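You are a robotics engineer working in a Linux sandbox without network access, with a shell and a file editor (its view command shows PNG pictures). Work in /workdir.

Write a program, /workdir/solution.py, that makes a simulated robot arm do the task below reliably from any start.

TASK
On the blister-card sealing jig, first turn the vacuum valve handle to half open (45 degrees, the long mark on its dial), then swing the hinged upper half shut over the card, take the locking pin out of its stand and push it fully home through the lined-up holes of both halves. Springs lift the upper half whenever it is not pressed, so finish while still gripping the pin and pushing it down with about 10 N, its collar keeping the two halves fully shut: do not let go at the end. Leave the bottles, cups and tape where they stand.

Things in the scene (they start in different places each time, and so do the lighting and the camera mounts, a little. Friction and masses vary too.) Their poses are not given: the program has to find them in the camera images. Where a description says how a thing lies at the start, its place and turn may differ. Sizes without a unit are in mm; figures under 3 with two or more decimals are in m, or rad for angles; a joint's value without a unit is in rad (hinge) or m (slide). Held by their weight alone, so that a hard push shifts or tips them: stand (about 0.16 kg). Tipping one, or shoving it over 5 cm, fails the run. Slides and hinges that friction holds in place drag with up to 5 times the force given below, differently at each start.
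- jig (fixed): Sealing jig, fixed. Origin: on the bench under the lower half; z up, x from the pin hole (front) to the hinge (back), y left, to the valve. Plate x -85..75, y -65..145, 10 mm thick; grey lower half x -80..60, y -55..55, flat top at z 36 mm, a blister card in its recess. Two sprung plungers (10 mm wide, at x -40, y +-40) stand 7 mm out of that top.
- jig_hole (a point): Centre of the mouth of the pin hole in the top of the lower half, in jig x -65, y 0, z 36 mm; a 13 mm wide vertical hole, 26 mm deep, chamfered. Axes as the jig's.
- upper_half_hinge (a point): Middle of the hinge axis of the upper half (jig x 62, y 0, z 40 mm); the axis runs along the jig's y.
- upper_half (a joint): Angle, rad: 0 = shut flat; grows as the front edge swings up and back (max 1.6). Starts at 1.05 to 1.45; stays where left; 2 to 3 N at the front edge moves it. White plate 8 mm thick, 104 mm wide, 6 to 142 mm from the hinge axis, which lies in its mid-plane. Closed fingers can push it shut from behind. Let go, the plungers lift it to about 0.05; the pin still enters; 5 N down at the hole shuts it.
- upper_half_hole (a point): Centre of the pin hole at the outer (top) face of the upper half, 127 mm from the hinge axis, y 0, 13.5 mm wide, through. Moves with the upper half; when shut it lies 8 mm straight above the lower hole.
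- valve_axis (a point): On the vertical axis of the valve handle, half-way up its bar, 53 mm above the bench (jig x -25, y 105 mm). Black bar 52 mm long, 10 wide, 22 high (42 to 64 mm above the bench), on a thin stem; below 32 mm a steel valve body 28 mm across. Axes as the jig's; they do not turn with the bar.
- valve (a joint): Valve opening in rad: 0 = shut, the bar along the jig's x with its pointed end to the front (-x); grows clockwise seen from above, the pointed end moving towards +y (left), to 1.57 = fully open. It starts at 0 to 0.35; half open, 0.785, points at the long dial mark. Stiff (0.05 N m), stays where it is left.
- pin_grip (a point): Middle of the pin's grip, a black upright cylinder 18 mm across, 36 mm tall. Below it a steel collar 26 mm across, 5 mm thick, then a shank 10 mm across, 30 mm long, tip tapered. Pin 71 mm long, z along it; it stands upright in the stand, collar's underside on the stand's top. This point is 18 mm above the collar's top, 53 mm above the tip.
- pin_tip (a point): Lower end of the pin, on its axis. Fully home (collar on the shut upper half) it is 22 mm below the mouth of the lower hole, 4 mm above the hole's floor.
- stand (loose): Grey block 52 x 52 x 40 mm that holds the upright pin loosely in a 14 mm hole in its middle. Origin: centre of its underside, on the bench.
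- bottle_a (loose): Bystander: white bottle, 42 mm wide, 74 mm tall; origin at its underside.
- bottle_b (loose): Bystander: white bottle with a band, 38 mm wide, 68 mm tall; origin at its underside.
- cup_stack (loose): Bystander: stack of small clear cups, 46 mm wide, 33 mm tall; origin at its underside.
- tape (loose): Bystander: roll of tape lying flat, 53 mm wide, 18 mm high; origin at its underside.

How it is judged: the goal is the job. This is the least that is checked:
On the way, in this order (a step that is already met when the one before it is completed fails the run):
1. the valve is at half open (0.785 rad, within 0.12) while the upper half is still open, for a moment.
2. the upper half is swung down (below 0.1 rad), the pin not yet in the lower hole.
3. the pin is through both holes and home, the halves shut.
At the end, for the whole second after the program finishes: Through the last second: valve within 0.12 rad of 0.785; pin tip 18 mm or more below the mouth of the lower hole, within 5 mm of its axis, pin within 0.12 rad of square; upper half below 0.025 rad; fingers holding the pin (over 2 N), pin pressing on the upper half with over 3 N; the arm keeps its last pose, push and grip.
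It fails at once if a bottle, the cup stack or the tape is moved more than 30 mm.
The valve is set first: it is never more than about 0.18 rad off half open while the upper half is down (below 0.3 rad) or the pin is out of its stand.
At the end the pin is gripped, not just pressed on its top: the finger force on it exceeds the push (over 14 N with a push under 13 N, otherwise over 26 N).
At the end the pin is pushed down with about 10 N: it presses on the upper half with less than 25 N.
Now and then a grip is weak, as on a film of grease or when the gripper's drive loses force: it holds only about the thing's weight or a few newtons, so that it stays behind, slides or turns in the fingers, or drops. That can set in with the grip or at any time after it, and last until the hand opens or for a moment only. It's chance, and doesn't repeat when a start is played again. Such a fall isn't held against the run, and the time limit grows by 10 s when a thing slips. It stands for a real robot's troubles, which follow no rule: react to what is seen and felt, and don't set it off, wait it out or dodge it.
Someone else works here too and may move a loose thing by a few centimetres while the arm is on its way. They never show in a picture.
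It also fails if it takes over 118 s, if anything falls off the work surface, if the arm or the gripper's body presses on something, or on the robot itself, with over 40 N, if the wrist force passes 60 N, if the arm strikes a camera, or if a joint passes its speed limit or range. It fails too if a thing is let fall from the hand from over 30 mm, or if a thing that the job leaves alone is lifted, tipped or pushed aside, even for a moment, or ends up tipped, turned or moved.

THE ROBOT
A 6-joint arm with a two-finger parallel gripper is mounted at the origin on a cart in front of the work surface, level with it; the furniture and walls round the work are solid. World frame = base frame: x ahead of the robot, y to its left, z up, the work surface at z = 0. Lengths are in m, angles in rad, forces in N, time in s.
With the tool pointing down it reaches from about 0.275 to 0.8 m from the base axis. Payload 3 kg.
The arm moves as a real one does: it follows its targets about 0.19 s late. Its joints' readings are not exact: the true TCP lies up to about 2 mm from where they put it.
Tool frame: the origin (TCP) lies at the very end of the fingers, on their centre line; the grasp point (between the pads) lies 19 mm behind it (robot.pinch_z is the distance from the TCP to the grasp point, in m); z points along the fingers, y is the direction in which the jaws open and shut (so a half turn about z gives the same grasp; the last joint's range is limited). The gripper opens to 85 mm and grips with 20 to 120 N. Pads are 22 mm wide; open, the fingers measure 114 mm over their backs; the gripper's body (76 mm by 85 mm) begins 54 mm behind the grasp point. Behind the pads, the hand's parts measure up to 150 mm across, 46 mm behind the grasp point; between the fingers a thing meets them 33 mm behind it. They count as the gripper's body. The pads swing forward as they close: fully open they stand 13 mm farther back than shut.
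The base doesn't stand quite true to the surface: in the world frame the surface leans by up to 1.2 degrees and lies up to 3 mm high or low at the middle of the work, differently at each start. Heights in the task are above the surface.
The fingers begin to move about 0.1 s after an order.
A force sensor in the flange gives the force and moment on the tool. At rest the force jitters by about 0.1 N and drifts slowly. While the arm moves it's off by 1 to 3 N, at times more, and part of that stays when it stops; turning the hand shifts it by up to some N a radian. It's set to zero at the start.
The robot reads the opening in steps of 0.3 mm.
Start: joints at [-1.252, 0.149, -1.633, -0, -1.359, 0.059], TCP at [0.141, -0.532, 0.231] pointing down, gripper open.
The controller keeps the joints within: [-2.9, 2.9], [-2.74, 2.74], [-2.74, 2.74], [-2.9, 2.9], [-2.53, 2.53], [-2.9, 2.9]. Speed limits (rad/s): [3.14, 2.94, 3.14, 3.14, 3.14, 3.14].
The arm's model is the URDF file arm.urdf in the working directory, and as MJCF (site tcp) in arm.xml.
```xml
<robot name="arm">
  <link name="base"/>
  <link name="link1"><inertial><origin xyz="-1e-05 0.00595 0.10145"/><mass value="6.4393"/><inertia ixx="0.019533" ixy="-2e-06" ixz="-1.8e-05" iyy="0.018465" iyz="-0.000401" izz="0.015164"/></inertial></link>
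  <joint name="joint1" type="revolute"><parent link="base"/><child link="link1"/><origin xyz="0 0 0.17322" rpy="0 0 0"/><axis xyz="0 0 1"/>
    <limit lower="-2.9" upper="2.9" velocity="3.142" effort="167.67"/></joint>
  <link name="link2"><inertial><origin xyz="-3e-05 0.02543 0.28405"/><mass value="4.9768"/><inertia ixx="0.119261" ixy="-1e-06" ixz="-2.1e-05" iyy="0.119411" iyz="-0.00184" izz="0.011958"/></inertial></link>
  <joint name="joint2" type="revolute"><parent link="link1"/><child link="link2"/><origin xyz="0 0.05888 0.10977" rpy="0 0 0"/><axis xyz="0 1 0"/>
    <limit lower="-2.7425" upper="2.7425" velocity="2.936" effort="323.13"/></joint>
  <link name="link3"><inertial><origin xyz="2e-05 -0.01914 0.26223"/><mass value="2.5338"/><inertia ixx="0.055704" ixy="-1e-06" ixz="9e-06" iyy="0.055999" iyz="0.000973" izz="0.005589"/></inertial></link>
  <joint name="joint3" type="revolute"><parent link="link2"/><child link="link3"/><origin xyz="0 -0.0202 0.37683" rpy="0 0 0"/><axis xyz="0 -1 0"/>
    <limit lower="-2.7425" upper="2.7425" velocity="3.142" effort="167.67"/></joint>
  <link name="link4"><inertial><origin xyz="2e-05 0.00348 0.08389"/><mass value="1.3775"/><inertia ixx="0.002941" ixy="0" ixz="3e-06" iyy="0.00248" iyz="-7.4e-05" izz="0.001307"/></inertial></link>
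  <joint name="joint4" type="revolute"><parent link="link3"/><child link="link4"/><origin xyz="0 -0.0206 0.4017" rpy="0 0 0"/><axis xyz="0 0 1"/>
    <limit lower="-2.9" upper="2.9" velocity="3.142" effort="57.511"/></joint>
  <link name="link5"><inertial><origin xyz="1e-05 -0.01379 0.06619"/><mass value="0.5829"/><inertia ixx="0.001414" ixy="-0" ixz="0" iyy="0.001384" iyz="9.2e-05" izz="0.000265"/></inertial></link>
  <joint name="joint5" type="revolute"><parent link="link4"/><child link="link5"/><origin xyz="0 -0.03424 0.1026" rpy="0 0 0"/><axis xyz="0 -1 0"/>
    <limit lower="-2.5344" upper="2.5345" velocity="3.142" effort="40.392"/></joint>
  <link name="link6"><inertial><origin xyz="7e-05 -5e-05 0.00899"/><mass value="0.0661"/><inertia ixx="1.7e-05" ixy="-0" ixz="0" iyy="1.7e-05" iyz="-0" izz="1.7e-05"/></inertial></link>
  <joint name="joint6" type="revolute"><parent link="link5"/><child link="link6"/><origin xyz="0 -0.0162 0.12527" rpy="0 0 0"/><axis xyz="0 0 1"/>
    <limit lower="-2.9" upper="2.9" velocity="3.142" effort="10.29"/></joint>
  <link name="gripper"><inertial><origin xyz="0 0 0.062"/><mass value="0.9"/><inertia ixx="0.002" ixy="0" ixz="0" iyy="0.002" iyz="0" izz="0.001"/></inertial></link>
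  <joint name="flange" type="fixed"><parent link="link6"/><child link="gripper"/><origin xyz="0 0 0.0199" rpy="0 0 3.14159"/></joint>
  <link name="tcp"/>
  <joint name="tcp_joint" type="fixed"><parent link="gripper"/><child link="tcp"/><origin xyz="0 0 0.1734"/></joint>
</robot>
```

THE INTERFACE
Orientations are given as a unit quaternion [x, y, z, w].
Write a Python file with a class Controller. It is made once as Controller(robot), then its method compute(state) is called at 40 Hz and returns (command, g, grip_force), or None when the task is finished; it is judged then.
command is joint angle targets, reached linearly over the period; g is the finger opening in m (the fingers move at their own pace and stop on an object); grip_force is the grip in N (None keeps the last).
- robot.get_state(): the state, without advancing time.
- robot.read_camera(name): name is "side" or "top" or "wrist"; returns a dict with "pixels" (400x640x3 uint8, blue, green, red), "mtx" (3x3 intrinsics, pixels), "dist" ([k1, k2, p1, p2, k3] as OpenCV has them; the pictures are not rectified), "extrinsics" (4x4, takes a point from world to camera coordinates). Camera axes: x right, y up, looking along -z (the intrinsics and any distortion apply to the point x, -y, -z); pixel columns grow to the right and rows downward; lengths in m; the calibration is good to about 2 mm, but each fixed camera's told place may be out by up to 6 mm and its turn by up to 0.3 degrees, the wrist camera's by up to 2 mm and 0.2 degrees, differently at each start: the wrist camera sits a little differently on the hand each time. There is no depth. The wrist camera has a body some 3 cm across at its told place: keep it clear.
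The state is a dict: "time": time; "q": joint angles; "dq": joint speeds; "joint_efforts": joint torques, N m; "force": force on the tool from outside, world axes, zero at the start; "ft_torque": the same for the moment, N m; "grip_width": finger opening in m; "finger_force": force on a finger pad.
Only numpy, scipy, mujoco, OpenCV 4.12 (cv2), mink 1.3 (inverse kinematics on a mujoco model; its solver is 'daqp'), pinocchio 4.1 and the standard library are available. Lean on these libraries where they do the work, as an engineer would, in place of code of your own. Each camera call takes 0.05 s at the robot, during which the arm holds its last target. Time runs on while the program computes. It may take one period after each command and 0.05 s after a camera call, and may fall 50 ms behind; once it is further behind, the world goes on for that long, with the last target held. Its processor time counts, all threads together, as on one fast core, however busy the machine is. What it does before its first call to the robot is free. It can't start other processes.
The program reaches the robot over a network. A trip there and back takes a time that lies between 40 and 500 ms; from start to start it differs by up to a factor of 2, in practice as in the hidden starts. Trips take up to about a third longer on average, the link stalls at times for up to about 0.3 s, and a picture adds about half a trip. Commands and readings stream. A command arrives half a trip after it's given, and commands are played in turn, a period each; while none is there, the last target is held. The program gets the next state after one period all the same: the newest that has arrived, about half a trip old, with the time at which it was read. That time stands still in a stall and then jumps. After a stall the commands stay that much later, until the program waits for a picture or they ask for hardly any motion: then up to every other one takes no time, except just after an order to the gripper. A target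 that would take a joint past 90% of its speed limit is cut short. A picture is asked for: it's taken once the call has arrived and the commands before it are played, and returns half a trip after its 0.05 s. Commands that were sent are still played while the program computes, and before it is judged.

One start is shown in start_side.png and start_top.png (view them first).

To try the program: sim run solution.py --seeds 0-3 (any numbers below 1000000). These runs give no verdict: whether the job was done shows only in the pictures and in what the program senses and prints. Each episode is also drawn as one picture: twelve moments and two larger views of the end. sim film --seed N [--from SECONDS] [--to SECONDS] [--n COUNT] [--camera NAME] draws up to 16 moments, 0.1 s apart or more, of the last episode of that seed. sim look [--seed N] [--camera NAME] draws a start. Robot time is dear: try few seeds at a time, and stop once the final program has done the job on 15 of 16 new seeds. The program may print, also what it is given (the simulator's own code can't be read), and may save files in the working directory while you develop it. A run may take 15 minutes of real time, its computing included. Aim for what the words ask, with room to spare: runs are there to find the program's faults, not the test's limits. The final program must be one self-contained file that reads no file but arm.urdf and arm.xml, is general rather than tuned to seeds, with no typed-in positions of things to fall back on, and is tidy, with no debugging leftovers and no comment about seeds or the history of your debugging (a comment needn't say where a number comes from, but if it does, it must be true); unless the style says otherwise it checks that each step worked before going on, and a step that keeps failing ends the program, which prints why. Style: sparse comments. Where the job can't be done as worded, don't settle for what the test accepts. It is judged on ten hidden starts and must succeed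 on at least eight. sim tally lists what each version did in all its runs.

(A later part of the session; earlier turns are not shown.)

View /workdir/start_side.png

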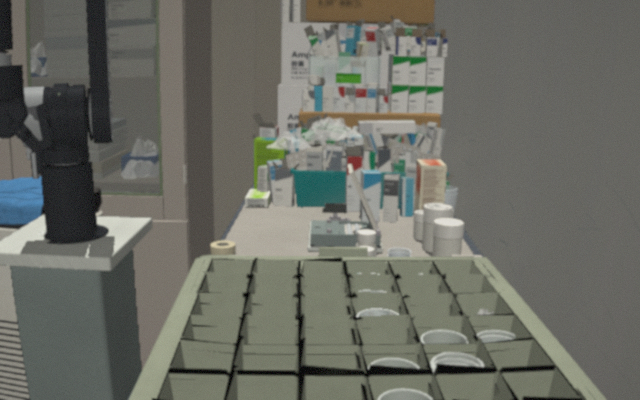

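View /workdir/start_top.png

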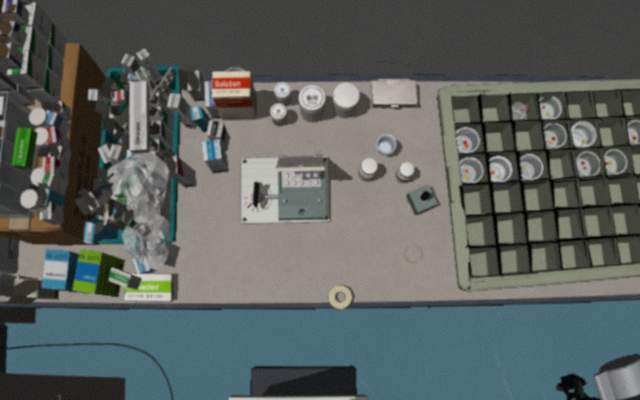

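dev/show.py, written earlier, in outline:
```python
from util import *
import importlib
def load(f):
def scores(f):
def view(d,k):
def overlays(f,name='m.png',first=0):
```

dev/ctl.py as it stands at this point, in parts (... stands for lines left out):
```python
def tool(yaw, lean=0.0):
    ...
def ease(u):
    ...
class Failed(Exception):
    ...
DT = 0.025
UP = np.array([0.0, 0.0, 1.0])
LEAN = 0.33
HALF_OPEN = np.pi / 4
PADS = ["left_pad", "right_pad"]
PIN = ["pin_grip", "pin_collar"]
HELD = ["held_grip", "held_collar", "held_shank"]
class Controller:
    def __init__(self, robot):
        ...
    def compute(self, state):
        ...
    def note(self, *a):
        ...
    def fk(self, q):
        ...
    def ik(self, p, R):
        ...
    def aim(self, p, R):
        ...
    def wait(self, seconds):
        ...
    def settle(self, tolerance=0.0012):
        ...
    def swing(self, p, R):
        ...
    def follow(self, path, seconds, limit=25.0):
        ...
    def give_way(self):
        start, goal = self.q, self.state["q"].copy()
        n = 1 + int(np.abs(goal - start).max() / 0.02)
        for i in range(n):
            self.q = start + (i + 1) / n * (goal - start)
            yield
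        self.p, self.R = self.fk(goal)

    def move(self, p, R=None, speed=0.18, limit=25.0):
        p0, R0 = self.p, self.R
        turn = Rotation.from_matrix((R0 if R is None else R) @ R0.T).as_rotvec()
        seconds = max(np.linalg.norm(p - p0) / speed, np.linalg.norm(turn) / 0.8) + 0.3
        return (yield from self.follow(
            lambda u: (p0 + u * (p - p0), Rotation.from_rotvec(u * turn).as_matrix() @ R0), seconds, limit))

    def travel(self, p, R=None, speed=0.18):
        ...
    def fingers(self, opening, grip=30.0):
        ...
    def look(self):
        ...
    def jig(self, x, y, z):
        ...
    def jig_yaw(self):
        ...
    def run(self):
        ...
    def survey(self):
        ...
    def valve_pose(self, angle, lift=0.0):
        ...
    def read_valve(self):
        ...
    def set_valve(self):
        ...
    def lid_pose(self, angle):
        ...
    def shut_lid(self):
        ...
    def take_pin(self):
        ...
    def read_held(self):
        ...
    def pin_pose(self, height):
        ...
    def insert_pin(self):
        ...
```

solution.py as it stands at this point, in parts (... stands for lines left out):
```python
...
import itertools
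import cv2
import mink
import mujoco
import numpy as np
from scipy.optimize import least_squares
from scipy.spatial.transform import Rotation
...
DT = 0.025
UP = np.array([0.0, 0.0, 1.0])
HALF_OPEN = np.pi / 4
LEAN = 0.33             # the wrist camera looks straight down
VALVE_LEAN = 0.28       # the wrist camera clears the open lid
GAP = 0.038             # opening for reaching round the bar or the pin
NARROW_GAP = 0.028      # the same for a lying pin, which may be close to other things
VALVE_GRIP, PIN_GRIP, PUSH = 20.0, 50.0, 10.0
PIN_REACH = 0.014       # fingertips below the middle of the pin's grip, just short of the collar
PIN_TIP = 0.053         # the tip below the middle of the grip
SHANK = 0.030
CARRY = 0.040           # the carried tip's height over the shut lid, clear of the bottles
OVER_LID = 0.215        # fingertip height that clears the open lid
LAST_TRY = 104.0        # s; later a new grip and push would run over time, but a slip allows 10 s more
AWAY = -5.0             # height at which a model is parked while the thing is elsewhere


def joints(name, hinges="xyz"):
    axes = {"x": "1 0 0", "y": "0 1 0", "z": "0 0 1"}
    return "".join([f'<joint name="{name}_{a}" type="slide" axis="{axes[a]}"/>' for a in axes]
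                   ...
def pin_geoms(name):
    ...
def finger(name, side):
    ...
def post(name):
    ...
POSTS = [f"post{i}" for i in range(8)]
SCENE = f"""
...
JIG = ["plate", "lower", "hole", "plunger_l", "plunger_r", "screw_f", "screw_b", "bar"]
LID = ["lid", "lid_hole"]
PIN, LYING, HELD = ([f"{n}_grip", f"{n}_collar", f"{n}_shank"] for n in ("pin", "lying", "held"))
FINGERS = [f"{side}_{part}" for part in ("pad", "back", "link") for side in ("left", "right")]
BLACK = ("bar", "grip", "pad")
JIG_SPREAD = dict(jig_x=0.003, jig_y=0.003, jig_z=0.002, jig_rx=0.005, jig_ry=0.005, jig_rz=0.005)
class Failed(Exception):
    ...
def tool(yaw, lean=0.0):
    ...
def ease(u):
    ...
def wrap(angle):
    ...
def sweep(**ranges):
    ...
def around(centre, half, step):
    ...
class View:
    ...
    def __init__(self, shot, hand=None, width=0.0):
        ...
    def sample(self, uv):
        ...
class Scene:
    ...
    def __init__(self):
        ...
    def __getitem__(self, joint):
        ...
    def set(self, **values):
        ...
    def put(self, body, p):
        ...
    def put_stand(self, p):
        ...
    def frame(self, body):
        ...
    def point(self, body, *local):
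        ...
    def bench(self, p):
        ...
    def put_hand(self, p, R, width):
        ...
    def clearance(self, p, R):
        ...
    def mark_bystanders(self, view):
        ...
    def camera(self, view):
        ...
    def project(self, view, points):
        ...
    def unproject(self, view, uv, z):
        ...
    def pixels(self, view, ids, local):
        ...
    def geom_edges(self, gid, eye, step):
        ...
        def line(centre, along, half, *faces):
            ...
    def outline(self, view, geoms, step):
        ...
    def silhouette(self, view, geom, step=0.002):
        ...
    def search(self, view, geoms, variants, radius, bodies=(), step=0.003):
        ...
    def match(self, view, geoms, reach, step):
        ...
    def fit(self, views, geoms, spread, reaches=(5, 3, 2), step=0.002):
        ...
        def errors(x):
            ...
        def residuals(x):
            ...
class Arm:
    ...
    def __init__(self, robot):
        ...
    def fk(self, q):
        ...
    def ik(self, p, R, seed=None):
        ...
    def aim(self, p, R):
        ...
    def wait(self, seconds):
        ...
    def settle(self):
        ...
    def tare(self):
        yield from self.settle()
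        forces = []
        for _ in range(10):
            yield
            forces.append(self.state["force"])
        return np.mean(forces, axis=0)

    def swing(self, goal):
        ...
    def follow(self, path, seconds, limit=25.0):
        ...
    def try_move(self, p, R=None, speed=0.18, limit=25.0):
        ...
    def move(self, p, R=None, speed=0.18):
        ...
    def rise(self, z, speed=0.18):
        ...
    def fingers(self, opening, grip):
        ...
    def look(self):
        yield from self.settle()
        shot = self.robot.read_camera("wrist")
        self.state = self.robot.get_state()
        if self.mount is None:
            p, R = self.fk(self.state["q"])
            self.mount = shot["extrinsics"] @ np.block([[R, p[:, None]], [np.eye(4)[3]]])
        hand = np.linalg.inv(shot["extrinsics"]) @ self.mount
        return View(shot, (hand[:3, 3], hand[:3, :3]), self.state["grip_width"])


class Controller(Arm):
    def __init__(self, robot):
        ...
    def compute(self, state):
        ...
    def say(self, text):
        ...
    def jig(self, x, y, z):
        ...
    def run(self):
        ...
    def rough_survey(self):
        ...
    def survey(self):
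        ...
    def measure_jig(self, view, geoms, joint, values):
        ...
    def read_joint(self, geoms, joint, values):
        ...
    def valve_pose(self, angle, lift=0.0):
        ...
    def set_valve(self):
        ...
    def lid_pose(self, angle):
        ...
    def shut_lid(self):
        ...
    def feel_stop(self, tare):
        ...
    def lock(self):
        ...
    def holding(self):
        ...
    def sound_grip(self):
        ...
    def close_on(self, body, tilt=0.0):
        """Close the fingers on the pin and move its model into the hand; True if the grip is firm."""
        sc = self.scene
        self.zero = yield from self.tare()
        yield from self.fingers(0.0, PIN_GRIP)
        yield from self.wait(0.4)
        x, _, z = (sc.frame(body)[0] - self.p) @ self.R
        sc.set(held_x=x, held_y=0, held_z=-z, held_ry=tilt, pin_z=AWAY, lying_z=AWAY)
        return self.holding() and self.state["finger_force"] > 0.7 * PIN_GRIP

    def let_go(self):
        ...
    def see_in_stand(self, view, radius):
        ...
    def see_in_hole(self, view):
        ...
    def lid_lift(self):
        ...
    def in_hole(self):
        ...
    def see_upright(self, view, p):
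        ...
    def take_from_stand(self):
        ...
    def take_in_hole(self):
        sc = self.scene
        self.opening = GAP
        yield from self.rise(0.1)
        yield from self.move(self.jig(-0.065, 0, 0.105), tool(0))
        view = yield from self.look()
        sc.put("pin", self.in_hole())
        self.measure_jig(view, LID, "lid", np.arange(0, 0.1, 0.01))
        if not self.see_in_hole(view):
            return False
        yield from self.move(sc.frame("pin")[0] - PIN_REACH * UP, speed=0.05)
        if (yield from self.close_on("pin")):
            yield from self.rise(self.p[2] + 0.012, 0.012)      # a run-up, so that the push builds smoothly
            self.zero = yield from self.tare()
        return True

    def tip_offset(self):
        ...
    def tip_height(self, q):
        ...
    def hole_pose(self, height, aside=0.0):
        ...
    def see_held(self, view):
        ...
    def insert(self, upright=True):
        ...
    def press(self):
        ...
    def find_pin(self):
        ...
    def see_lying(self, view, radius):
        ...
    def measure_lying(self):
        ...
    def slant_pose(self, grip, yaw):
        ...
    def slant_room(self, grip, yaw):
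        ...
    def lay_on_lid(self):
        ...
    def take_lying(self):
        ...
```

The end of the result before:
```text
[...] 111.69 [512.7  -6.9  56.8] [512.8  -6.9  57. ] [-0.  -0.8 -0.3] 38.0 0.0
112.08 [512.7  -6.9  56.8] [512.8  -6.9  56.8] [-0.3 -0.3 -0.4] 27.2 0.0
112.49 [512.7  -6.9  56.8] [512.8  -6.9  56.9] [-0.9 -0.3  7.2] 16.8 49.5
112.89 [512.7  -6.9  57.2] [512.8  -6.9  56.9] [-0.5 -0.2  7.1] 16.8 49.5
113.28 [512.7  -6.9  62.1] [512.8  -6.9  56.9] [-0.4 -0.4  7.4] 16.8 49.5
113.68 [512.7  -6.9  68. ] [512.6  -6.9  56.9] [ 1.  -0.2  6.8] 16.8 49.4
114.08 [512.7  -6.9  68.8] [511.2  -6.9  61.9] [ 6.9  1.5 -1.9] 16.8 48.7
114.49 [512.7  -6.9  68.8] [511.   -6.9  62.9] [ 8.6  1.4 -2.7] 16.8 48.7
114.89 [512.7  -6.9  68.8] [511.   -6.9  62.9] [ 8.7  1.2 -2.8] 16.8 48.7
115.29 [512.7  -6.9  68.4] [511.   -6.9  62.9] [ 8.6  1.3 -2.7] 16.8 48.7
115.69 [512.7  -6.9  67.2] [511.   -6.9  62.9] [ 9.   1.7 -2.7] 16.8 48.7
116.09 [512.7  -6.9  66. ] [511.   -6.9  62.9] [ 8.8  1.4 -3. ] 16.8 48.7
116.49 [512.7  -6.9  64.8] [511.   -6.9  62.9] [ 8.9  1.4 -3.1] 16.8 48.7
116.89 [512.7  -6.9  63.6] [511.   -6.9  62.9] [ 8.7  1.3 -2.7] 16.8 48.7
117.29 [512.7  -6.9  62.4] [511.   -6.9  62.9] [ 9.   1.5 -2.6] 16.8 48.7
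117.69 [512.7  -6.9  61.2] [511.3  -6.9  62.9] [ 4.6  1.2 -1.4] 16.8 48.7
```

```bash
cd /workdir; python - <<'E'
s=open('solution.py').read()
def rep(a,b,n=1):
    global s
    assert s.count(a)==n,(s.count(a),a)
    s=s.replace(a,b)
rep('''smoothly
            self.zero = yield from self.tare()
''','''smoothly
            yield from self.settle()
''')
rep('LAST_TRY = 104.0 ','LAST_TRY = 98.0  ')
open('solution.py','w').write(s)
E
sed -n '1,32p' solution.py; sed -n '/^class Arm/,$p' solution.py; awk 'length>120{print FILENAME": "FNR": "length}' solution.py; wc -l solution.py
```

```text
"""Blister-card jig: set the valve half open, shut the upper half (the lid), push the locking pin home."""
import itertools

import cv2
import mink
import mujoco
import numpy as np
from scipy.optimize import least_squares
from scipy.spatial.transform import Rotation

cv2.setNumThreads(1)

DT = 0.025
UP = np.array([0.0, 0.0, 1.0])
HALF_OPEN = np.pi / 4
LEAN = 0.33             # the wrist camera looks straight down
VALVE_LEAN = 0.28       # the wrist camera clears the open lid
GAP = 0.038             # opening for reaching round the bar or the pin
NARROW_GAP = 0.028      # the same for a lying pin, which may be close to other things
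VALVE_GRIP, PIN_GRIP, PUSH = 20.0, 50.0, 10.0
PIN_REACH = 0.014       # fingertips below the middle of the pin's grip, just short of the collar
PIN_TIP = 0.053         # the tip below the middle of the grip
SHANK = 0.030
CARRY = 0.040           # the carried tip's height over the shut lid, clear of the bottles
OVER_LID = 0.215        # fingertip height that clears the open lid
LAST_TRY = 98.0         # s; later a new grip and push would run over time, but a slip allows 10 s more
AWAY = -5.0             # height at which a model is parked while the thing is elsewhere


def joints(name, hinges="xyz"):
    axes = {"x": "1 0 0", "y": "0 1 0", "z": "0 0 1"}
    return "".join([f'<joint name="{name}_{a}" type="slide" axis="{axes[a]}"/>' for a in axes]
class Arm:
    """Motion, fingers and wrist pictures. The generators yield once per control period."""

    def __init__(self, robot):
        self.robot = robot
        model = mujoco.MjModel.from_xml_path("arm.xml")
        self.config = mink.Configuration(model)
        self.task = mink.FrameTask("tcp", "site", 1.0, 0.3)
        self.limits = [mink.ConfigurationLimit(model)]
        self.opening, self.grip = 0.085, VALVE_GRIP
        self.state = self.q = self.p = self.R = self.mount = None

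    def fk(self, q):
        self.config.update(q)
        pose = self.config.get_transform_frame_to_world("tcp", "site")
        return pose.translation(), pose.rotation().as_matrix()

    def ik(self, p, R, seed=None):
        self.config.update(self.q if seed is None else seed)
        self.task.set_target(mink.SE3.from_rotation_and_translation(mink.SO3.from_matrix(R), p))
        for _ in range(60):
            step = mink.solve_ik(self.config, [self.task], 1.0, "daqp", 1e-7, limits=self.limits)
            self.config.integrate_inplace(step, min(1.0, 0.2 / (np.abs(step).max() + 1e-9)))
            if np.linalg.norm(self.task.compute_error(self.config)) < 2e-5:
                return self.config.q.copy()
        raise Failed(f"the arm cannot reach {np.round(p, 3)}")

    def aim(self, p, R):
        self.q, self.p, self.R = self.ik(p, R), p, R

    def wait(self, seconds):
        for _ in range(round(seconds / DT)):
            yield

    def settle(self):
        for i in range(60):
            stopped = i > 36 and np.abs(self.state["dq"]).max() < 0.01
            if stopped or np.abs(self.state["q"] - self.q).max() < 0.0012:
                return
            yield

    def tare(self):
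        yield from self.settle()
        forces = []
        for _ in range(10):
            yield
            forces.append(self.state["force"])
        return np.mean(forces, axis=0)

    def swing(self, goal):
        start = self.q
        n = int(max(0.8, 1.3 * np.abs(goal - start).max()) / DT)
        for i in range(n):
            self.q = start + ease((i + 1) / n) * (goal - start)
            yield
        self.p, self.R = self.fk(goal)

    def follow(self, path, seconds, limit=25.0):
        """Run along path(0..1). Stop and return False on a force over the limit."""
        knots = [self.q]
        for u in np.linspace(0.125, 1, 8):
            knots.append(self.ik(*path(u), knots[-1]))
        tare = self.state["force"]
        n = int(max(seconds, 8 * np.abs(np.diff(knots, axis=0)).max()) / DT)
        for i in range(n):
            if np.linalg.norm(self.state["force"] - tare) > limit:
                return False
            self.aim(*path(ease((i + 1) / n)))
            yield
        return True

    def try_move(self, p, R=None, speed=0.18, limit=25.0):
        p0, R0 = self.p, self.R
        turn = Rotation.from_matrix((R0 if R is None else R) @ R0.T).as_rotvec()
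        seconds = max(np.linalg.norm(p - p0) / speed, np.linalg.norm(turn) / 0.8) + 0.3
        return (yield from self.follow(
            lambda u: (p0 + u * (p - p0), Rotation.from_rotvec(u * turn).as_matrix() @ R0), seconds, limit))

    def move(self, p, R=None, speed=0.18):
        if not (yield from self.try_move(p, R, speed)):
            raise Failed("the hand met something on its way")

    def rise(self, z, speed=0.18):
        if z > self.p[2]:
            yield from self.move(np.r_[self.p[:2], z], speed=speed)

    def fingers(self, opening, grip):
        """Order an opening and wait until the fingers have reached it or stopped on something."""
        self.opening, self.grip = opening, grip
        start, seen = self.state["time"], {}
        while self.state["time"] < start + 2.5:
            yield
            now, width = self.state["time"], self.state["grip_width"]
            seen[now] = width
            recent = [w for t, w in seen.items() if t > now - 0.15]
            stopped = len(recent) > 3 and np.ptp(recent) < 0.0005
            if abs(width - opening) < 0.002 or stopped and (now > start + 1.3 or width < seen[min(seen)] - 0.003):
                return

    def look(self):
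        yield from self.settle()
        shot = self.robot.read_camera("wrist")
        self.state = self.robot.get_state()
        if self.mount is None:
            p, R = self.fk(self.state["q"])
            self.mount = shot["extrinsics"] @ np.block([[R, p[:, None]], [np.eye(4)[3]]])
        hand = np.linalg.inv(shot["extrinsics"]) @ self.mount
        return View(shot, (hand[:3, 3], hand[:3, :3]), self.state["grip_width"])


class Controller(Arm):
    def __init__(self, robot):
        super().__init__(robot)
        self.scene = Scene()
        self.stand_guesses = []     # places from the top picture, until the wrist camera has seen the stand
        self.shut_z = None          # felt height of the shut lid's top at the hole
        self.zero = None            # force reading with the pin touching nothing
        self.steps = self.run()

    def compute(self, state):
        self.state = state
        try:
            next(self.steps)
        except StopIteration:
            return None
        except Failed as why:
            self.say(f"stopped: {why}")
            return None
        return self.q, self.opening, self.grip

    def say(self, text):
        print(f"{self.state['time']:5.1f} s  {text}")

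    def jig(self, x, y, z):
        return self.scene.point("jig", x, y, z)

    def run(self):
        self.q = self.state["q"].copy()
        self.p, self.R = self.fk(self.q)
        yield from self.survey()
        yield from self.set_valve()
        yield from self.shut_lid()
        yield from self.lock()

    # Finding the jig

    def rough_survey(self):
        sc = self.scene
        top = View(self.robot.read_camera("top"))
        sc.put("jig", sc.unproject(top, top.size / 2, 0.0))
        sc.set(lid=1.25, valve=0.17)
        sc.search(top, JIG, sweep(jig_rz=around(0, 0.8, 0.05)), 170, ["jig"], 0.004)
        jig = sc.search(top, JIG, sweep(jig_rz=around(sc["jig_rz"], 0.06, 0.02)), 8, ["jig"], 0.004)
        stands = []
        for spot in itertools.product(around(0.54, 0.18, 0.18), around(0, 0.36, 0.18)):
            sc.put_stand([*spot, 0])
            score = sc.search(top, ["stand", "pin_grip"], sweep(stand_rz=np.arange(0, 1.57, 0.13)), 42,
                              ["stand", "pin"], 0.002)
            p = sc.frame("stand")[0]
            if 0.275 < np.hypot(*p[:2]) < 0.8 and np.linalg.norm(p - self.jig(0, 0.04, 0)) > 0.11:
                stands.append((score, *p))
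        self.stand_guesses = [p for score, *p in sorted(stands, reverse=True)[:4] if score > 0.5]
        sc.put_stand(AWAY * UP)
        return jig > 0.5 and bool(self.stand_guesses)

    def survey(self):
        sc = self.scene
        if not any(self.rough_survey() for _ in range(3)):
            raise Failed("the top camera does not show the jig and the stand")
        yield from self.rise(self.p[2] + 0.08)
        for shift in (0.0, -0.02, 0.02):
            above = self.jig(-0.07 + shift, 0.05 + shift, OVER_LID + 0.01)
            yield from self.swing(self.ik(above, tool(sc["jig_rz"], LEAN)))
            view = yield from self.look()
            sc.set(mount_x=0, mount_y=0, mount_z=0)
            pads = sc.fit([view], FINGERS[:2], dict(mount_x=0.002, mount_y=0.002, mount_z=0.002), (8, 5, 3, 2), 0.001)
            sc.search(view, JIG, sweep(jig_rz=around(sc["jig_rz"], 0.06, 0.015)), 30, ["jig"])
            sc.search(view, ["lid"], sweep(lid=np.arange(0.9, 1.6, 0.02)), 1)
            sc.search(view, ["bar"], sweep(valve=np.arange(-0.1, 1.6, 0.05)), 2)
            spread = dict(JIG_SPREAD, jig_z=0.004, jig_rx=0.012, jig_ry=0.012, jig_rz=0.05, lid=0.05, valve=0.1)
            if min(pads, sc.fit([view], JIG + ["lid"], spread, step=0.003)) > 0.5:
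                self.say(f"jig at {np.round(self.jig(0, 0, 0), 3)}, valve {sc['valve']:.2f}, lid {sc['lid']:.2f}")
                return
        raise Failed("the jig or the fingers could not be measured in the wrist picture")

    def measure_jig(self, view, geoms, joint, values):
        """Find one of the jig's joints among the values and refine the jig's pose from close by."""
        sc = self.scene
        before = sc.d.qpos.copy()
        sc.search(view, geoms, sweep(**{joint: values}), 3)
        if sc.fit([view], sorted({*JIG, *geoms}), {**JIG_SPREAD, "valve": 0.03, joint: 0.05}) > 0.5:
            return True
        sc.set(**{name: before[sc.m.joint(name).qposadr[0]] for name in (*JIG_SPREAD, "valve", "lid")})
        return False

    def read_joint(self, geoms, joint, values):
        for _ in range(3):
            if self.measure_jig((yield from self.look()), geoms, joint, values):
                return self.scene[joint]
            yield from self.rise(self.p[2] + 0.025)
        raise Failed(f"the {joint} could not be measured in the wrist picture")

    # The valve

    def valve_pose(self, angle, lift=0.0):
        """Poses differ by a turn of the last joint only: the others stick and would strain the stem."""
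        roll = np.arctan(np.tan(angle - HALF_OPEN) / np.cos(VALVE_LEAN))
        R = self.scene.frame("jig")[1] @ tool(-HALF_OPEN, VALVE_LEAN) @ Rotation.from_euler("z", roll).as_matrix()
        return self.jig(-0.025, 0.105, 0.056 + lift) + 0.009 * R[:, 2], R

    def set_valve(self):
        angles = np.arange(-0.1, 1.6, 0.05)
        self.opening = GAP
        yield from self.move(*self.valve_pose(self.scene["valve"], 0.15))
        yield from self.move(*self.valve_pose(self.scene["valve"], 0.04))
        angle = yield from self.read_joint(["bar"], "valve", angles)
        for _ in range(4):
            yield from self.move(*self.valve_pose(angle, 0.03))
            yield from self.move(*self.valve_pose(angle), speed=0.04)
            yield from self.settle()
            yield from self.fingers(0.0, VALVE_GRIP)
            if 0.006 < self.state["grip_width"] < 0.018:
                turn = HALF_OPEN - angle
                yield from self.follow(lambda u: self.valve_pose(angle + u * turn), 1.0 + 2.0 * abs(turn), 35)
                yield from self.settle()
            yield from self.fingers(GAP, VALVE_GRIP)
            yield from self.rise(self.p[2] + 0.04, 0.07)
            angle = yield from self.read_joint(["bar"], "valve", angles)
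            self.say(f"valve at {angle:.3f} rad")
            if abs(angle - HALF_OPEN) < 0.04:
                return
        raise Failed("the valve does not turn to half open")

    # The lid

    def lid_pose(self, angle):
        """The front edge of the shut fingertips on the lid's back, 116 mm from the hinge."""
        c, s = np.cos(angle), np.sin(angle)
        edge = np.array([0.062 - 0.116 * c + 0.004 * s, 0, 0.04 + 0.116 * s + 0.004 * c])
        return self.jig(*edge + [0.011, 0, 0]), self.scene.frame("jig")[1] @ tool(0)

    def shut_lid(self):
        start = 1.56
        for _ in range(3):
            clear = min(OVER_LID, 0.075 + 0.145 * np.sin(start))
            p, R = self.lid_pose(start)
            yield from self.rise(clear)
            self.opening = 0.0
            yield from self.move(np.r_[p[:2], max(clear, self.p[2])], R)
            yield from self.move(p, R, 0.08)
            tare = yield from self.tare()
            yield from self.follow(lambda u: self.lid_pose(start + u * (0.05 - start)), 1.5 + 1.8 * start, 35)
            felt = yield from self.feel_stop(tare)
            yield from self.rise(self.p[2] + 0.015, 0.02)
            self.opening = GAP
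            yield from self.move(np.r_[self.jig(-0.065, 0, 0)[:2], self.p[2] + 0.045], tool(0))
            angle = yield from self.read_joint(LID, "lid", np.r_[0:0.2:0.01, 0.2:1.0:0.03])
            self.say("lid shut" if felt else f"lid still at {angle:.2f} rad")
            if abs(self.scene["valve"] - HALF_OPEN) > 0.08:
                raise Failed("the valve has moved off half open")
            if felt and angle < 0.12:
                return
            start = angle + 0.13
        raise Failed("the lid does not shut")

    def feel_stop(self, tare):
        """Press the lid on against its springs until it goes no further, and note how high its top is then."""
        seen = []
        while self.p[2] > self.jig(-0.043, 0, 0.036)[2]:
            z, force = self.fk(self.state["q"])[0][2], (self.state["force"] - tare)[2]
            seen.append((z, force))
            before = np.median([f for h, f in seen if z + 0.0005 < h < z + 0.003] or [20.0])
            if force > max(12.0, before + 6.0) or force > 30:
                self.shut_z = z + self.jig(-0.065, 0, 0)[2] - self.jig(-0.043, 0, 0)[2]
                return abs(self.shut_z - self.jig(-0.065, 0, 0.044)[2]) < 0.005
            self.aim(self.p - 0.002 * DT * UP, self.R)
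            yield
        return False

    # The pin

    def lock(self):
        self.scene.put_stand(self.stand_guesses.pop(0))
        take = self.take_from_stand
        for _ in range(8):
            entered = yield from take()
            if entered and self.sound_grip() and (yield from self.press()):
                return
            if self.state["time"] > LAST_TRY + (0 if self.sound_grip() else 10):
                raise Failed("there is no time left for another try")
            if entered and self.holding():
                self.say("letting go of the pin in the hole to grip it anew")
                yield from self.let_go()
                take = self.take_in_hole
            else:
                yield from self.let_go()
                take = yield from self.find_pin()
        raise Failed("the pin keeps getting away")

    def holding(self):
        return 0.013 < self.state["grip_width"] < 0.022

    def sound_grip(self):
        square = abs(self.scene["held_ry"]) < 0.08 and abs(self.scene["held_z"] - PIN_REACH) < 0.006
        return self.holding() and square and self.state["finger_force"] > 0.7 * PIN_GRIP

    def close_on(self, body, tilt=0.0):
        """Close the fingers on the pin and move its model into the hand; True if the grip is firm."""
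        sc = self.scene
        self.zero = yield from self.tare()
        yield from self.fingers(0.0, PIN_GRIP)
        yield from self.wait(0.4)
        x, _, z = (sc.frame(body)[0] - self.p) @ self.R
        sc.set(held_x=x, held_y=0, held_z=-z, held_ry=tilt, pin_z=AWAY, lying_z=AWAY)
        return self.holding() and self.state["finger_force"] > 0.7 * PIN_GRIP

    def let_go(self):
        yield from self.settle()
        yield from self.fingers(GAP, PIN_GRIP)
        self.scene.set(held_z=AWAY)
        yield from self.move(self.p - 0.02 * self.R[:, 2], speed=0.04)

    def see_in_stand(self, view, radius):
        sc = self.scene
        sc.set(stand_rx=sc["jig_rx"], stand_ry=sc["jig_ry"])
        before, turn = sc.bench(sc.frame("stand")[0]), sc["stand_rz"]
        sc.put_stand(before)
        sc.search(view, ["stand"] + PIN, sweep(stand_rz=np.arange(0, 1.57, 0.06)), radius, ["stand", "pin"], 0.002)
        if sc.fit([view], ["stand"], dict(stand_x=0.004, stand_y=0.004, stand_z=0.004, stand_rz=0.05)) > 0.6:
            self.stand_guesses = []
            return self.see_upright(view, sc.point("stand", 0, 0, 0.063))
        sc.put("stand", before)
        sc.set(stand_rz=turn, pin_z=AWAY)
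        return False

    def see_in_hole(self, view):
        return self.see_upright(view, self.in_hole())

    def lid_lift(self):
        """How far the springs hold the lid up at the hole."""
        return np.clip(self.scene.point("lid", -0.127, 0, 0.004)[2] - self.shut_z, 0, 0.008)

    def in_hole(self):
        return np.r_[self.jig(-0.065, 0, 0.06)[:2], self.shut_z + self.lid_lift() + PIN_TIP - SHANK]

    def see_upright(self, view, p):
        sc = self.scene
        sc.put("pin", p)
        score = sc.search(view, PIN, [{}], 10, ["pin"], 0.0015)
        share = sc.fit([view], PIN, dict(pin_x=0.002, pin_y=0.002, pin_z=0.0005), step=0.0015)
        if score > 0.5 and share > 0.45:
            return True
        sc.set(pin_z=AWAY)
        return False

    def take_from_stand(self):
        sc = self.scene
        self.opening = GAP
        yield from self.move(np.r_[sc["stand_x"] + 0.005, sc["stand_y"], 0.23], tool(0))
        if not self.see_in_stand((yield from self.look()), 100):
            return False
        for _ in range(4):
            yield from self.move(sc.point("stand", 0, 0, 0.091))
            if not self.see_in_stand((yield from self.look()), 120):
                return False
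            pin = sc.frame("pin")[0]
            if np.linalg.norm((pin - self.p)[:2]) > 0.005:
                self.say("the stand has been moved")
                continue
            yield from self.move(pin - PIN_REACH * UP, speed=0.05)
            if (yield from self.close_on("pin")):
                yield from self.rise(self.p[2] + 0.034, 0.04)
                return (yield from self.insert())
            self.say("no firm grip on the pin in the stand")
            yield from self.let_go()
        return False

    def take_in_hole(self):
        sc = self.scene
        self.opening = GAP
        yield from self.rise(0.1)
        yield from self.move(self.jig(-0.065, 0, 0.105), tool(0))
        view = yield from self.look()
        sc.put("pin", self.in_hole())
        self.measure_jig(view, LID, "lid", np.arange(0, 0.1, 0.01))
        if not self.see_in_hole(view):
            return False
        yield from self.move(sc.frame("pin")[0] - PIN_REACH * UP, speed=0.05)
        if (yield from self.close_on("pin")):
            yield from self.rise(self.p[2] + 0.012, 0.012)      # a run-up, so that the push builds smoothly
            yield from self.settle()
        return True

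    def tip_offset(self):
        sc = self.scene
        tilt = sc["held_ry"]
        return np.array([sc["held_x"] - PIN_TIP * np.sin(tilt), -sc["held_y"], PIN_TIP * np.cos(tilt) - sc["held_z"]])

    def tip_height(self, q):
        """The held pin's tip over the top of the shut lid."""
        p, R = self.fk(q)
        return (p + R @ self.tip_offset())[2] - self.shut_z

    def hole_pose(self, height, aside=0.0):
        """The hand's pose with the held pin square over the hole, its tip that high over the shut lid."""
        tilt = self.scene["held_ry"]
        R = self.scene.frame("jig")[1] @ tool(-self.scene["jig_rz"], tilt if abs(tilt) > 0.06 else 0.0)
        x, y, _ = self.jig(-0.065, 0, 0.044 + height)
        return [x + aside, y, self.shut_z + height] - R @ self.tip_offset(), R

    def see_held(self, view):
        """Measure how the pin sits in the fingers. Its tilt shows poorly, so it is searched last."""
        sc = self.scene
        expected = {name: sc[name] for name in ("held_x", "held_y", "held_z", "held_ry")}
        slides = sc["held_z"] + np.arange(-0.03, 0.005, 0.002)
        for turn in (0.0, 0.8):
            sc.search(view, HELD, sweep(held_z=slides, held_ry=around(sc["held_ry"], turn, 0.1)), 1, step=0.002)
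            spread = dict(held_x=0.001, held_y=0.0005, held_z=0.002, held_ry=0.005 + 0.1 * turn)
            if sc.fit([view], HELD, spread, (8, 4, 2), 0.001) > 0.4:
                return
            sc.set(**expected)

    def insert(self, upright=True):
        """Carry the pin to the jig and lower it through the holes until its collar is nearly down."""
        yield from self.rise(self.p[2] + CARRY - self.tip_height(self.q))
        if not self.holding():
            return False
        yield from self.move(*self.hole_pose(CARRY))
        for aside in (0.0, 0.004, -0.004, 0.008, -0.008):
            if upright:
                view = yield from self.look()
                if not self.holding():
                    return False
                self.see_held(view)
                self.measure_jig(view, LID, "lid", np.arange(0, 0.1, 0.01))
            start = self.lid_lift() + 0.006
            yield from self.move(*self.hole_pose(start, aside), speed=0.04)
            self.zero = yield from self.tare()
            for height in np.arange(start, start - SHANK - 0.002, -0.007 * DT):
                force = self.state["force"] - self.zero
                if not self.holding():
                    return False
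                if force[2] > (4.5 if height > -0.016 else 9) or np.linalg.norm(force) > 15:
                    break
                self.aim(*self.hole_pose(height, aside))
                yield
            else:
                return True
            if self.tip_height(self.state["q"]) < -0.014:
                return True
            self.say("the pin caught at the hole")
            yield from self.rise(self.p[2] + 0.02 - self.tip_height(self.q), 0.04)
        raise Failed("the pin does not enter the holes")

    def press(self):
        """Creep down to the push. It is reached from above only, as the joints stick when they reverse."""
        seen, resting = [], 0.0
        while resting < 1.5:
            force, gap = self.state["force"] - self.zero, self.tip_height(self.state["q"]) + SHANK
            push = force[2]
            if not self.sound_grip() or gap < -0.003 or self.tip_height(self.q) + SHANK < -0.008:
                self.say("the grip gave way under the push")
                return False
            seen.append((gap, push))
            springs = np.median([f for g, f in seen if gap + 0.0005 < g < gap + 0.002] or [0.0])
            enough = max(PUSH - 1.2, springs + 1.2) if gap < 0.004 else 14.0
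            resting = resting + DT if push > enough - 0.6 * (resting > 0) else 0.0
            if not resting:
                speed = 0.003 if gap > 0.0038 and push < 7 else 0.0005
                sideways = np.clip(1e-4 * (force[:2] - np.clip(force[:2], -2, 2)), -0.3 * speed, 0.3 * speed)
                self.aim(self.p + DT * np.r_[sideways, -speed], self.R)
            yield
        self.say(f"collar {1000 * gap:+.1f} mm from home, push {push:.1f} N, "
                 f"side load {np.hypot(*force[:2]):.1f} N, grip {self.state['finger_force']:.0f} N")
        return gap < 0.004 and abs(push - PUSH) < 4

    # A pin that got away

    def find_pin(self):
        """Look down on the work and return the routine that takes the pin from where it is."""
        sc = self.scene
        self.say("looking for the pin")
        self.opening = 0.085
        yield from self.rise(0.13)
        for shift in (0.0, -0.09, 0.12):
            middle = sc.bench(sc.frame("stand")[0] + [shift, 0, 0])
            if not self.stand_guesses:
                middle = (middle + self.jig(-0.065, 0, 0) + [shift, 0, 0]) / 2
            yield from self.move(middle + [-0.05, 0, 0.3], tool(0, LEAN))
            view = yield from self.look()
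            if self.see_in_stand(view, 90):
                return self.take_from_stand
            if self.stand_guesses:
                sc.put_stand(self.stand_guesses.pop(0))
                return self.take_from_stand
            if self.see_in_hole(view):
                return self.take_in_hole
            sc.put("lying", middle + 0.014 * UP)
            if self.see_lying(view, 220):
                sc.mark_bystanders(view)
                return self.take_lying
            sc.set(lying_z=AWAY)
        raise Failed("the pin is nowhere to be seen")

    def see_lying(self, view, radius):
        sc = self.scene
        sc.search(view, LYING, sweep(lying_ry=[0.05], lying_rz=around(0, 3.1, 0.15)), radius, ["lying"], 0.002)
        turns = np.r_[around(sc["lying_rz"], 0.15, 0.05), around(sc["lying_rz"] + np.pi, 0.15, 0.05)]
        return sc.search(view, LYING, sweep(lying_ry=[-0.11, 0.28], lying_rz=turns), 12, ["lying"], 0.002) > 0.6

    def measure_lying(self):
        """Two pictures from either side give the lying pin's place and height."""
        sc = self.scene
        self.opening = 0.085
        yield from self.rise(0.13)
        centre, views, rays = sc.frame("lying")[0], [], []
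        for side in (0.04, -0.04):
            yield from self.move(np.r_[centre[:2] + [-0.045, side], 0.14], tool(0, LEAN))
            views.append((yield from self.look()))
            if not self.see_lying(views[-1], 70):
                return False
            eye = sc.camera(views[-1])[0]
            rays.append((eye, sc.frame("lying")[0] - eye))
        (eye, ray), (other_eye, other_ray) = rays
        along = np.linalg.lstsq(np.c_[ray, -other_ray], other_eye - eye)[0]
        sc.put("lying", eye + along[0] * ray)
        spread = dict(lying_x=0.004, lying_y=0.004, lying_z=0.006, lying_rz=0.1, lying_ry=0.05)
        share = sc.fit(views, LYING, spread, (7, 4, 2), 0.0015)
        grip = sc.frame("lying")[0]
        sc.set(lying_z=max(grip[2], sc.bench(grip)[2] + 0.011))
        self.opening = NARROW_GAP
        return share > 0.4

    def slant_pose(self, grip, yaw):
        """A grasp leaning over the pin's head, so that leaning as far the other way stands the pin up."""
        lean = min(0.8, 0.8 - self.scene["lying_ry"])
        return grip + 0.006 * np.array([np.cos(yaw), np.sin(yaw), 0]), tool(yaw, lean)

    def slant_room(self, grip, yaw):
        """Clearance for that grasp; nil if the wrist would be near straight or lean out over unsurveyed ground."""
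        sc = self.scene
        off = abs(wrap(yaw - np.arctan2(grip[1], grip[0])))
        low, high = sorted((sc["stand_y"], sc.point("valve", 0, 0, 0)[1]))
        low, high = min(low, grip[1]), max(high, grip[1])
        if not (0.5 < off < 1.9 and low <= grip[1] - 0.13 * np.sin(yaw) <= high):
            return 0.0
        return sc.clearance(*self.slant_pose(grip, yaw))

    def lay_on_lid(self):
        """Pick the pin straight up and lay it on the lid, where there is room for the slanted grasp."""
        sc = self.scene
        grip, yaw = sc.frame("lying")[0], sc["lying_rz"]
        hand = wrap(2 * yaw) / 2
        pick = grip + [0.002 * np.cos(yaw), 0.002 * np.sin(yaw), -0.006]
        if sc.clearance(pick, tool(hand)) < 0.001:
            raise Failed("the pin lies where the fingers cannot get round it")
        spot = sc.point("lid", -0.085, -0.012, 0.004) + (0.011 + 0.025 * max(0.0, sc["lying_ry"])) * UP
        new_hand = wrap(hand - yaw + np.arctan2(spot[1], spot[0]) + 0.9)
        place = spot + tool(new_hand) @ tool(hand).T @ (pick - grip)
        yield from self.move(np.r_[pick[:2], 0.11], tool(hand))
        yield from self.move(pick + 0.02 * UP, speed=0.1)
        yield from self.move(pick, speed=0.03)
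        if not (yield from self.close_on("lying", np.pi / 2)):
            return False
        yield from self.rise(0.09, 0.1)
        seed = self.q + (hand - new_hand) * np.eye(6)[5]
        yield from self.swing(self.ik(np.r_[place[:2], 0.09], tool(new_hand), seed))
        yield from self.move(place + 0.008 * UP, speed=0.06)
        yield from self.try_move(place, speed=0.01, limit=6)
        if not self.holding():
            return False
        yield from self.let_go()
        sc.put("lying", spot)
        return True

    def take_lying(self):
        sc = self.scene
        for _ in range(3):
            if not (yield from self.measure_lying()):
                return False
            grip, yaw = sc.frame("lying")[0], wrap(sc["lying_rz"])
            self.say(f"the pin lies at {np.round(grip, 3)}, pointing {yaw:.2f} rad")
            if self.slant_room(grip, yaw) > 0.003:
                p, R = self.slant_pose(grip, yaw)
                tilt = sc["lying_ry"] + np.arccos(-R[2, 2]) - np.pi / 2
                yield from self.move(p + 0.1 * UP, R)
                yield from self.move(p + 0.02 * UP, speed=0.1)
                yield from self.move(p, speed=0.03)
                if not (yield from self.close_on("lying", tilt)):
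                    return False
                yield from self.rise(0.13, 0.1)
                yield from self.move(self.p, tool(0))
                return (yield from self.insert(upright=False))
            if not (yield from self.lay_on_lid()):
                return False
        raise Failed("the pin does not come to lie so that it can be stood up")
967 solution.py
```

```bash
cd /workdir; python - <<'E'
s=open('solution.py').read()
def rep(a,b,n=1):
    global s
    assert s.count(a)==n,(s.count(a),a)
    s=s.replace(a,b)
rep('''    def move(self, p, R=None, speed=0.18):
        if not (yield from self.try_move(p, R, speed)):''','''    def move(self, p, R=None, speed=0.18, limit=25.0):
        if not (yield from self.try_move(p, R, speed, limit)):''')
rep('''np.r_[self.p[:2], z], speed=speed)''','''np.r_[self.p[:2], z], speed=speed, limit=40.0)''')
rep('''            yield from self.follow(lambda u: self.lid_pose(start + u * (0.05 - start)), 1.5 + 1.8 * start, 35)
''','''            sweep_time = 1.5 + 1.8 * start
            if not (yield from self.follow(lambda u: self.lid_pose(start + u * (0.05 - start)), sweep_time, 35)):
                raise Failed("something blocks the lid")
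''')
rep('''        for spot in itertools.product(around(0.54, 0.18, 0.18), around(0, 0.36, 0.18)):
''','''        for spot in itertools.product(around(0.54, 0.18, 0.18), around(0, 0.36, 0.18)):     # tiles over the reach
''')
rep('SHANK = 0.030\n',"SHANK = 0.030           # the tip below the collar\n")
rep('''        """Carry the pin to the jig and lower it through the holes until its collar is nearly down."""
''','''        """Carry the pin to the jig and lower it through the holes until its collar is nearly down.

        A slanted pin's pose is known better from the grasp than from a picture.
        """
''')
open('solution.py','w').write(s)
E
python - <<E
import sys;sys.path.insert(0,'dev')
from show import *
sc=Scene()
for f in sorted(glob.glob('data/r_19[7-9]*')+glob.glob('data/r_2*')):
    d=load(f);out=[]
    if len(d['fits'][0][4])!=sc.m.nq: continue
    top=max((x for x in d['fits'] if x[1]==0 and x[2][0]=='stand'),key=lambda x:x[3])
    c=Controller(type('R',(),{'read_camera':lambda s,n:d['shots'][0]})());c.rough_survey();p0=np.array(c.stand_guesses[0][:2])
    for k,n,g,r,q in d['fits']:
        if k=='fit' and g==['stand']: sc.d.qpos[:]=q;out.append(np.round(1000*(np.array([sc['stand_x'],sc['stand_y']])-p0)))
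    print(f,*out)
E
sim run solution.py --seeds 100-107
```

```text
data/r_19739_2288.pkl [-0.  3.] [0. 3.] [-3.  4.]
data/r_19739_2289.pkl [ 4. -3.] [ 5. -3.] [ 2. -1.]
data/r_19948_2406.pkl [-0.  3.] [0. 3.] [-3.  4.]
data/r_19949_2405.pkl [  6. -11.] [  6. -11.] [ 3. -9.]
data/r_20190_2502.pkl [-0.  3.] [0. 3.] [-3.  4.]
data/r_20344_2522.pkl [ 4. -3.] [ 5. -3.]
data/r_20344_2525.pkl [ 2. -2.] [ 3. -1.]
data/r_20344_2527.pkl [ 0. -2.] [ 1. -1.]
data/r_20344_2528.pkl [-0.  0.] [0. 0.]
data/r_20416_2557.pkl [-1. -0.] [-1.  0.] [-2. -0.] [-1. -0.] [-1.  0.]
data/r_20834_2699.pkl [-0.  3.] [0. 3.] [0. 3.] [-3.  3.]
data/r_20834_2701.pkl [-0.  0.] [0. 0.] [-3.  1.]
data/r_20993_2736.pkl [2. 8.] [2. 8.]
data/r_21139_2812.pkl [2. 8.] [2. 8.]
data/r_21140_2813.pkl [ -5. -10.] [-5. -9.]
data/r_21239_2850.pkl [-0.  3.] [0. 3.] [-3.  4.]
data/r_21239_2851.pkl [ 0. -2.] [ 1. -1.] [-2. -1.]
seed 100: ran (64.4 s, 4.2 s of it while the program computed)
  peaks (forces smoothed over 0.04 s; joint_speed as a share of its limit): {'wrist_N': 20.41, 'joint_speed': 0.52}
  printed:
      5.7 s  jig at [ 0.585  0.046 -0.002], valve 0.17, lid 1.23
     16.6 s  valve at 0.778 rad
     31.8 s  lid shut
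     62.9 s  collar -0.3 mm from home, push 10.6 N, side load 2.7 N, grip 50 N
seed 101: ran (60.59 s, 4.05 s of it while the program computed)
  peaks (forces smoothed over 0.04 s; joint_speed as a share of its limit): {'wrist_N': 25.91, 'joint_speed': 0.52}
  printed:
      5.6 s  jig at [ 0.559  0.021 -0.003], valve 0.36, lid 1.21
     16.4 s  valve at 0.772 rad
     30.9 s  lid shut
     59.1 s  collar +0.7 mm from home, push 10.2 N, side load 0.8 N, grip 50 N
seed 102: ran (72.13 s, 4.09 s of it while the program computed)
  peaks (forces smoothed over 0.04 s; joint_speed as a share of its limit): {'wrist_N': 19.48, 'joint_speed': 0.51}
  printed:
      5.2 s  jig at [ 0.611 -0.011 -0.001], valve 0.18, lid 1.09
     14.8 s  valve at 0.776 rad
     29.6 s  lid shut
     51.8 s  collar +3.7 mm from home, push 16.0 N, side load 2.6 N, grip 53 N
     51.8 s  letting go of the pin in the hole to grip it anew
     70.7 s  collar +0.7 mm from home, push 10.2 N, side load 2.8 N, grip 50 N
seed 103: ran (62.33 s, 4.0 s of it while the program computed)
  peaks (forces smoothed over 0.04 s; joint_speed as a share of its limit): {'wrist_N': 21.25, 'joint_speed': 0.47}
  printed:
      5.5 s  jig at [ 0.589 -0.036 -0.004], valve 0.00, lid 1.09
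     16.4 s  valve at 0.767 rad
     31.6 s  lid shut
     60.8 s  collar +0.5 mm from home, push 10.3 N, side load 0.2 N, grip 50 N
seed 104: ran (60.4 s, 3.88 s of it while the program computed)
  peaks (forces smoothed over 0.04 s; joint_speed as a share of its limit): {'wrist_N': 21.24, 'joint_speed': 0.52}
  printed:
      5.3 s  jig at [ 0.585  0.054 -0.001], valve 0.24, lid 1.24
     14.8 s  valve at 0.775 rad
     29.8 s  lid shut
     58.9 s  collar -0.9 mm from home, push 13.3 N, side load 0.9 N, grip 50 N
seed 105: ran (64.51 s, 4.02 s of it while the program computed)
  peaks (forces smoothed over 0.04 s; joint_speed as a share of its limit): {'wrist_N': 21.21, 'joint_speed': 0.54}
  printed:
      5.8 s  jig at [0.513 0.092 0.003], valve 0.13, lid 1.20
     17.6 s  valve at 0.777 rad
     32.2 s  lid shut
     63.0 s  collar -0.6 mm from home, push 10.5 N, side load 3.2 N, grip 50 N
seed 106: ran (66.62 s, 4.28 s of it while the program computed)
  peaks (forces smoothed over 0.04 s; joint_speed as a share of its limit): {'wrist_N': 24.22, 'joint_speed': 0.53}
  printed:
      5.9 s  jig at [ 0.539  0.012 -0.001], valve 0.31, lid 0.95
     17.0 s  valve at 0.783 rad
     31.8 s  lid shut
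     41.4 s  no firm grip on the pin in the stand
     65.0 s  collar +1.1 mm from home, push 10.7 N, side load 1.4 N, grip 50 N
seed 107: ran (64.31 s, 3.91 s of it while the program computed)
  peaks (forces smoothed over 0.04 s; joint_speed as a share of its limit): {'wrist_N': 23.61, 'joint_speed': 0.52}
  printed:
      5.8 s  jig at [ 0.485  0.076 -0.001], valve 0.10, lid 1.11
     17.4 s  valve at 0.774 rad
     32.3 s  lid shut
     62.7 s  collar -0.1 mm from home, push 11.2 N, side load 0.8 N, grip 50 N
seed 100 drawn, picture: /workdir/pics/film_48_100.png
seed 101 drawn, picture: /workdir/pics/film_48_101.png
seed 102 drawn, picture: /workdir/pics/film_48_102.png
seed 103 drawn, picture: /workdir/pics/film_48_103.png
seed 104 drawn, picture: /workdir/pics/film_48_104.png
seed 105 drawn, picture: /workdir/pics/film_48_105.png
seed 106 drawn, picture: /workdir/pics/film_48_106.png
seed 107 drawn, picture: /workdir/pics/film_48_107.png
8 run
```

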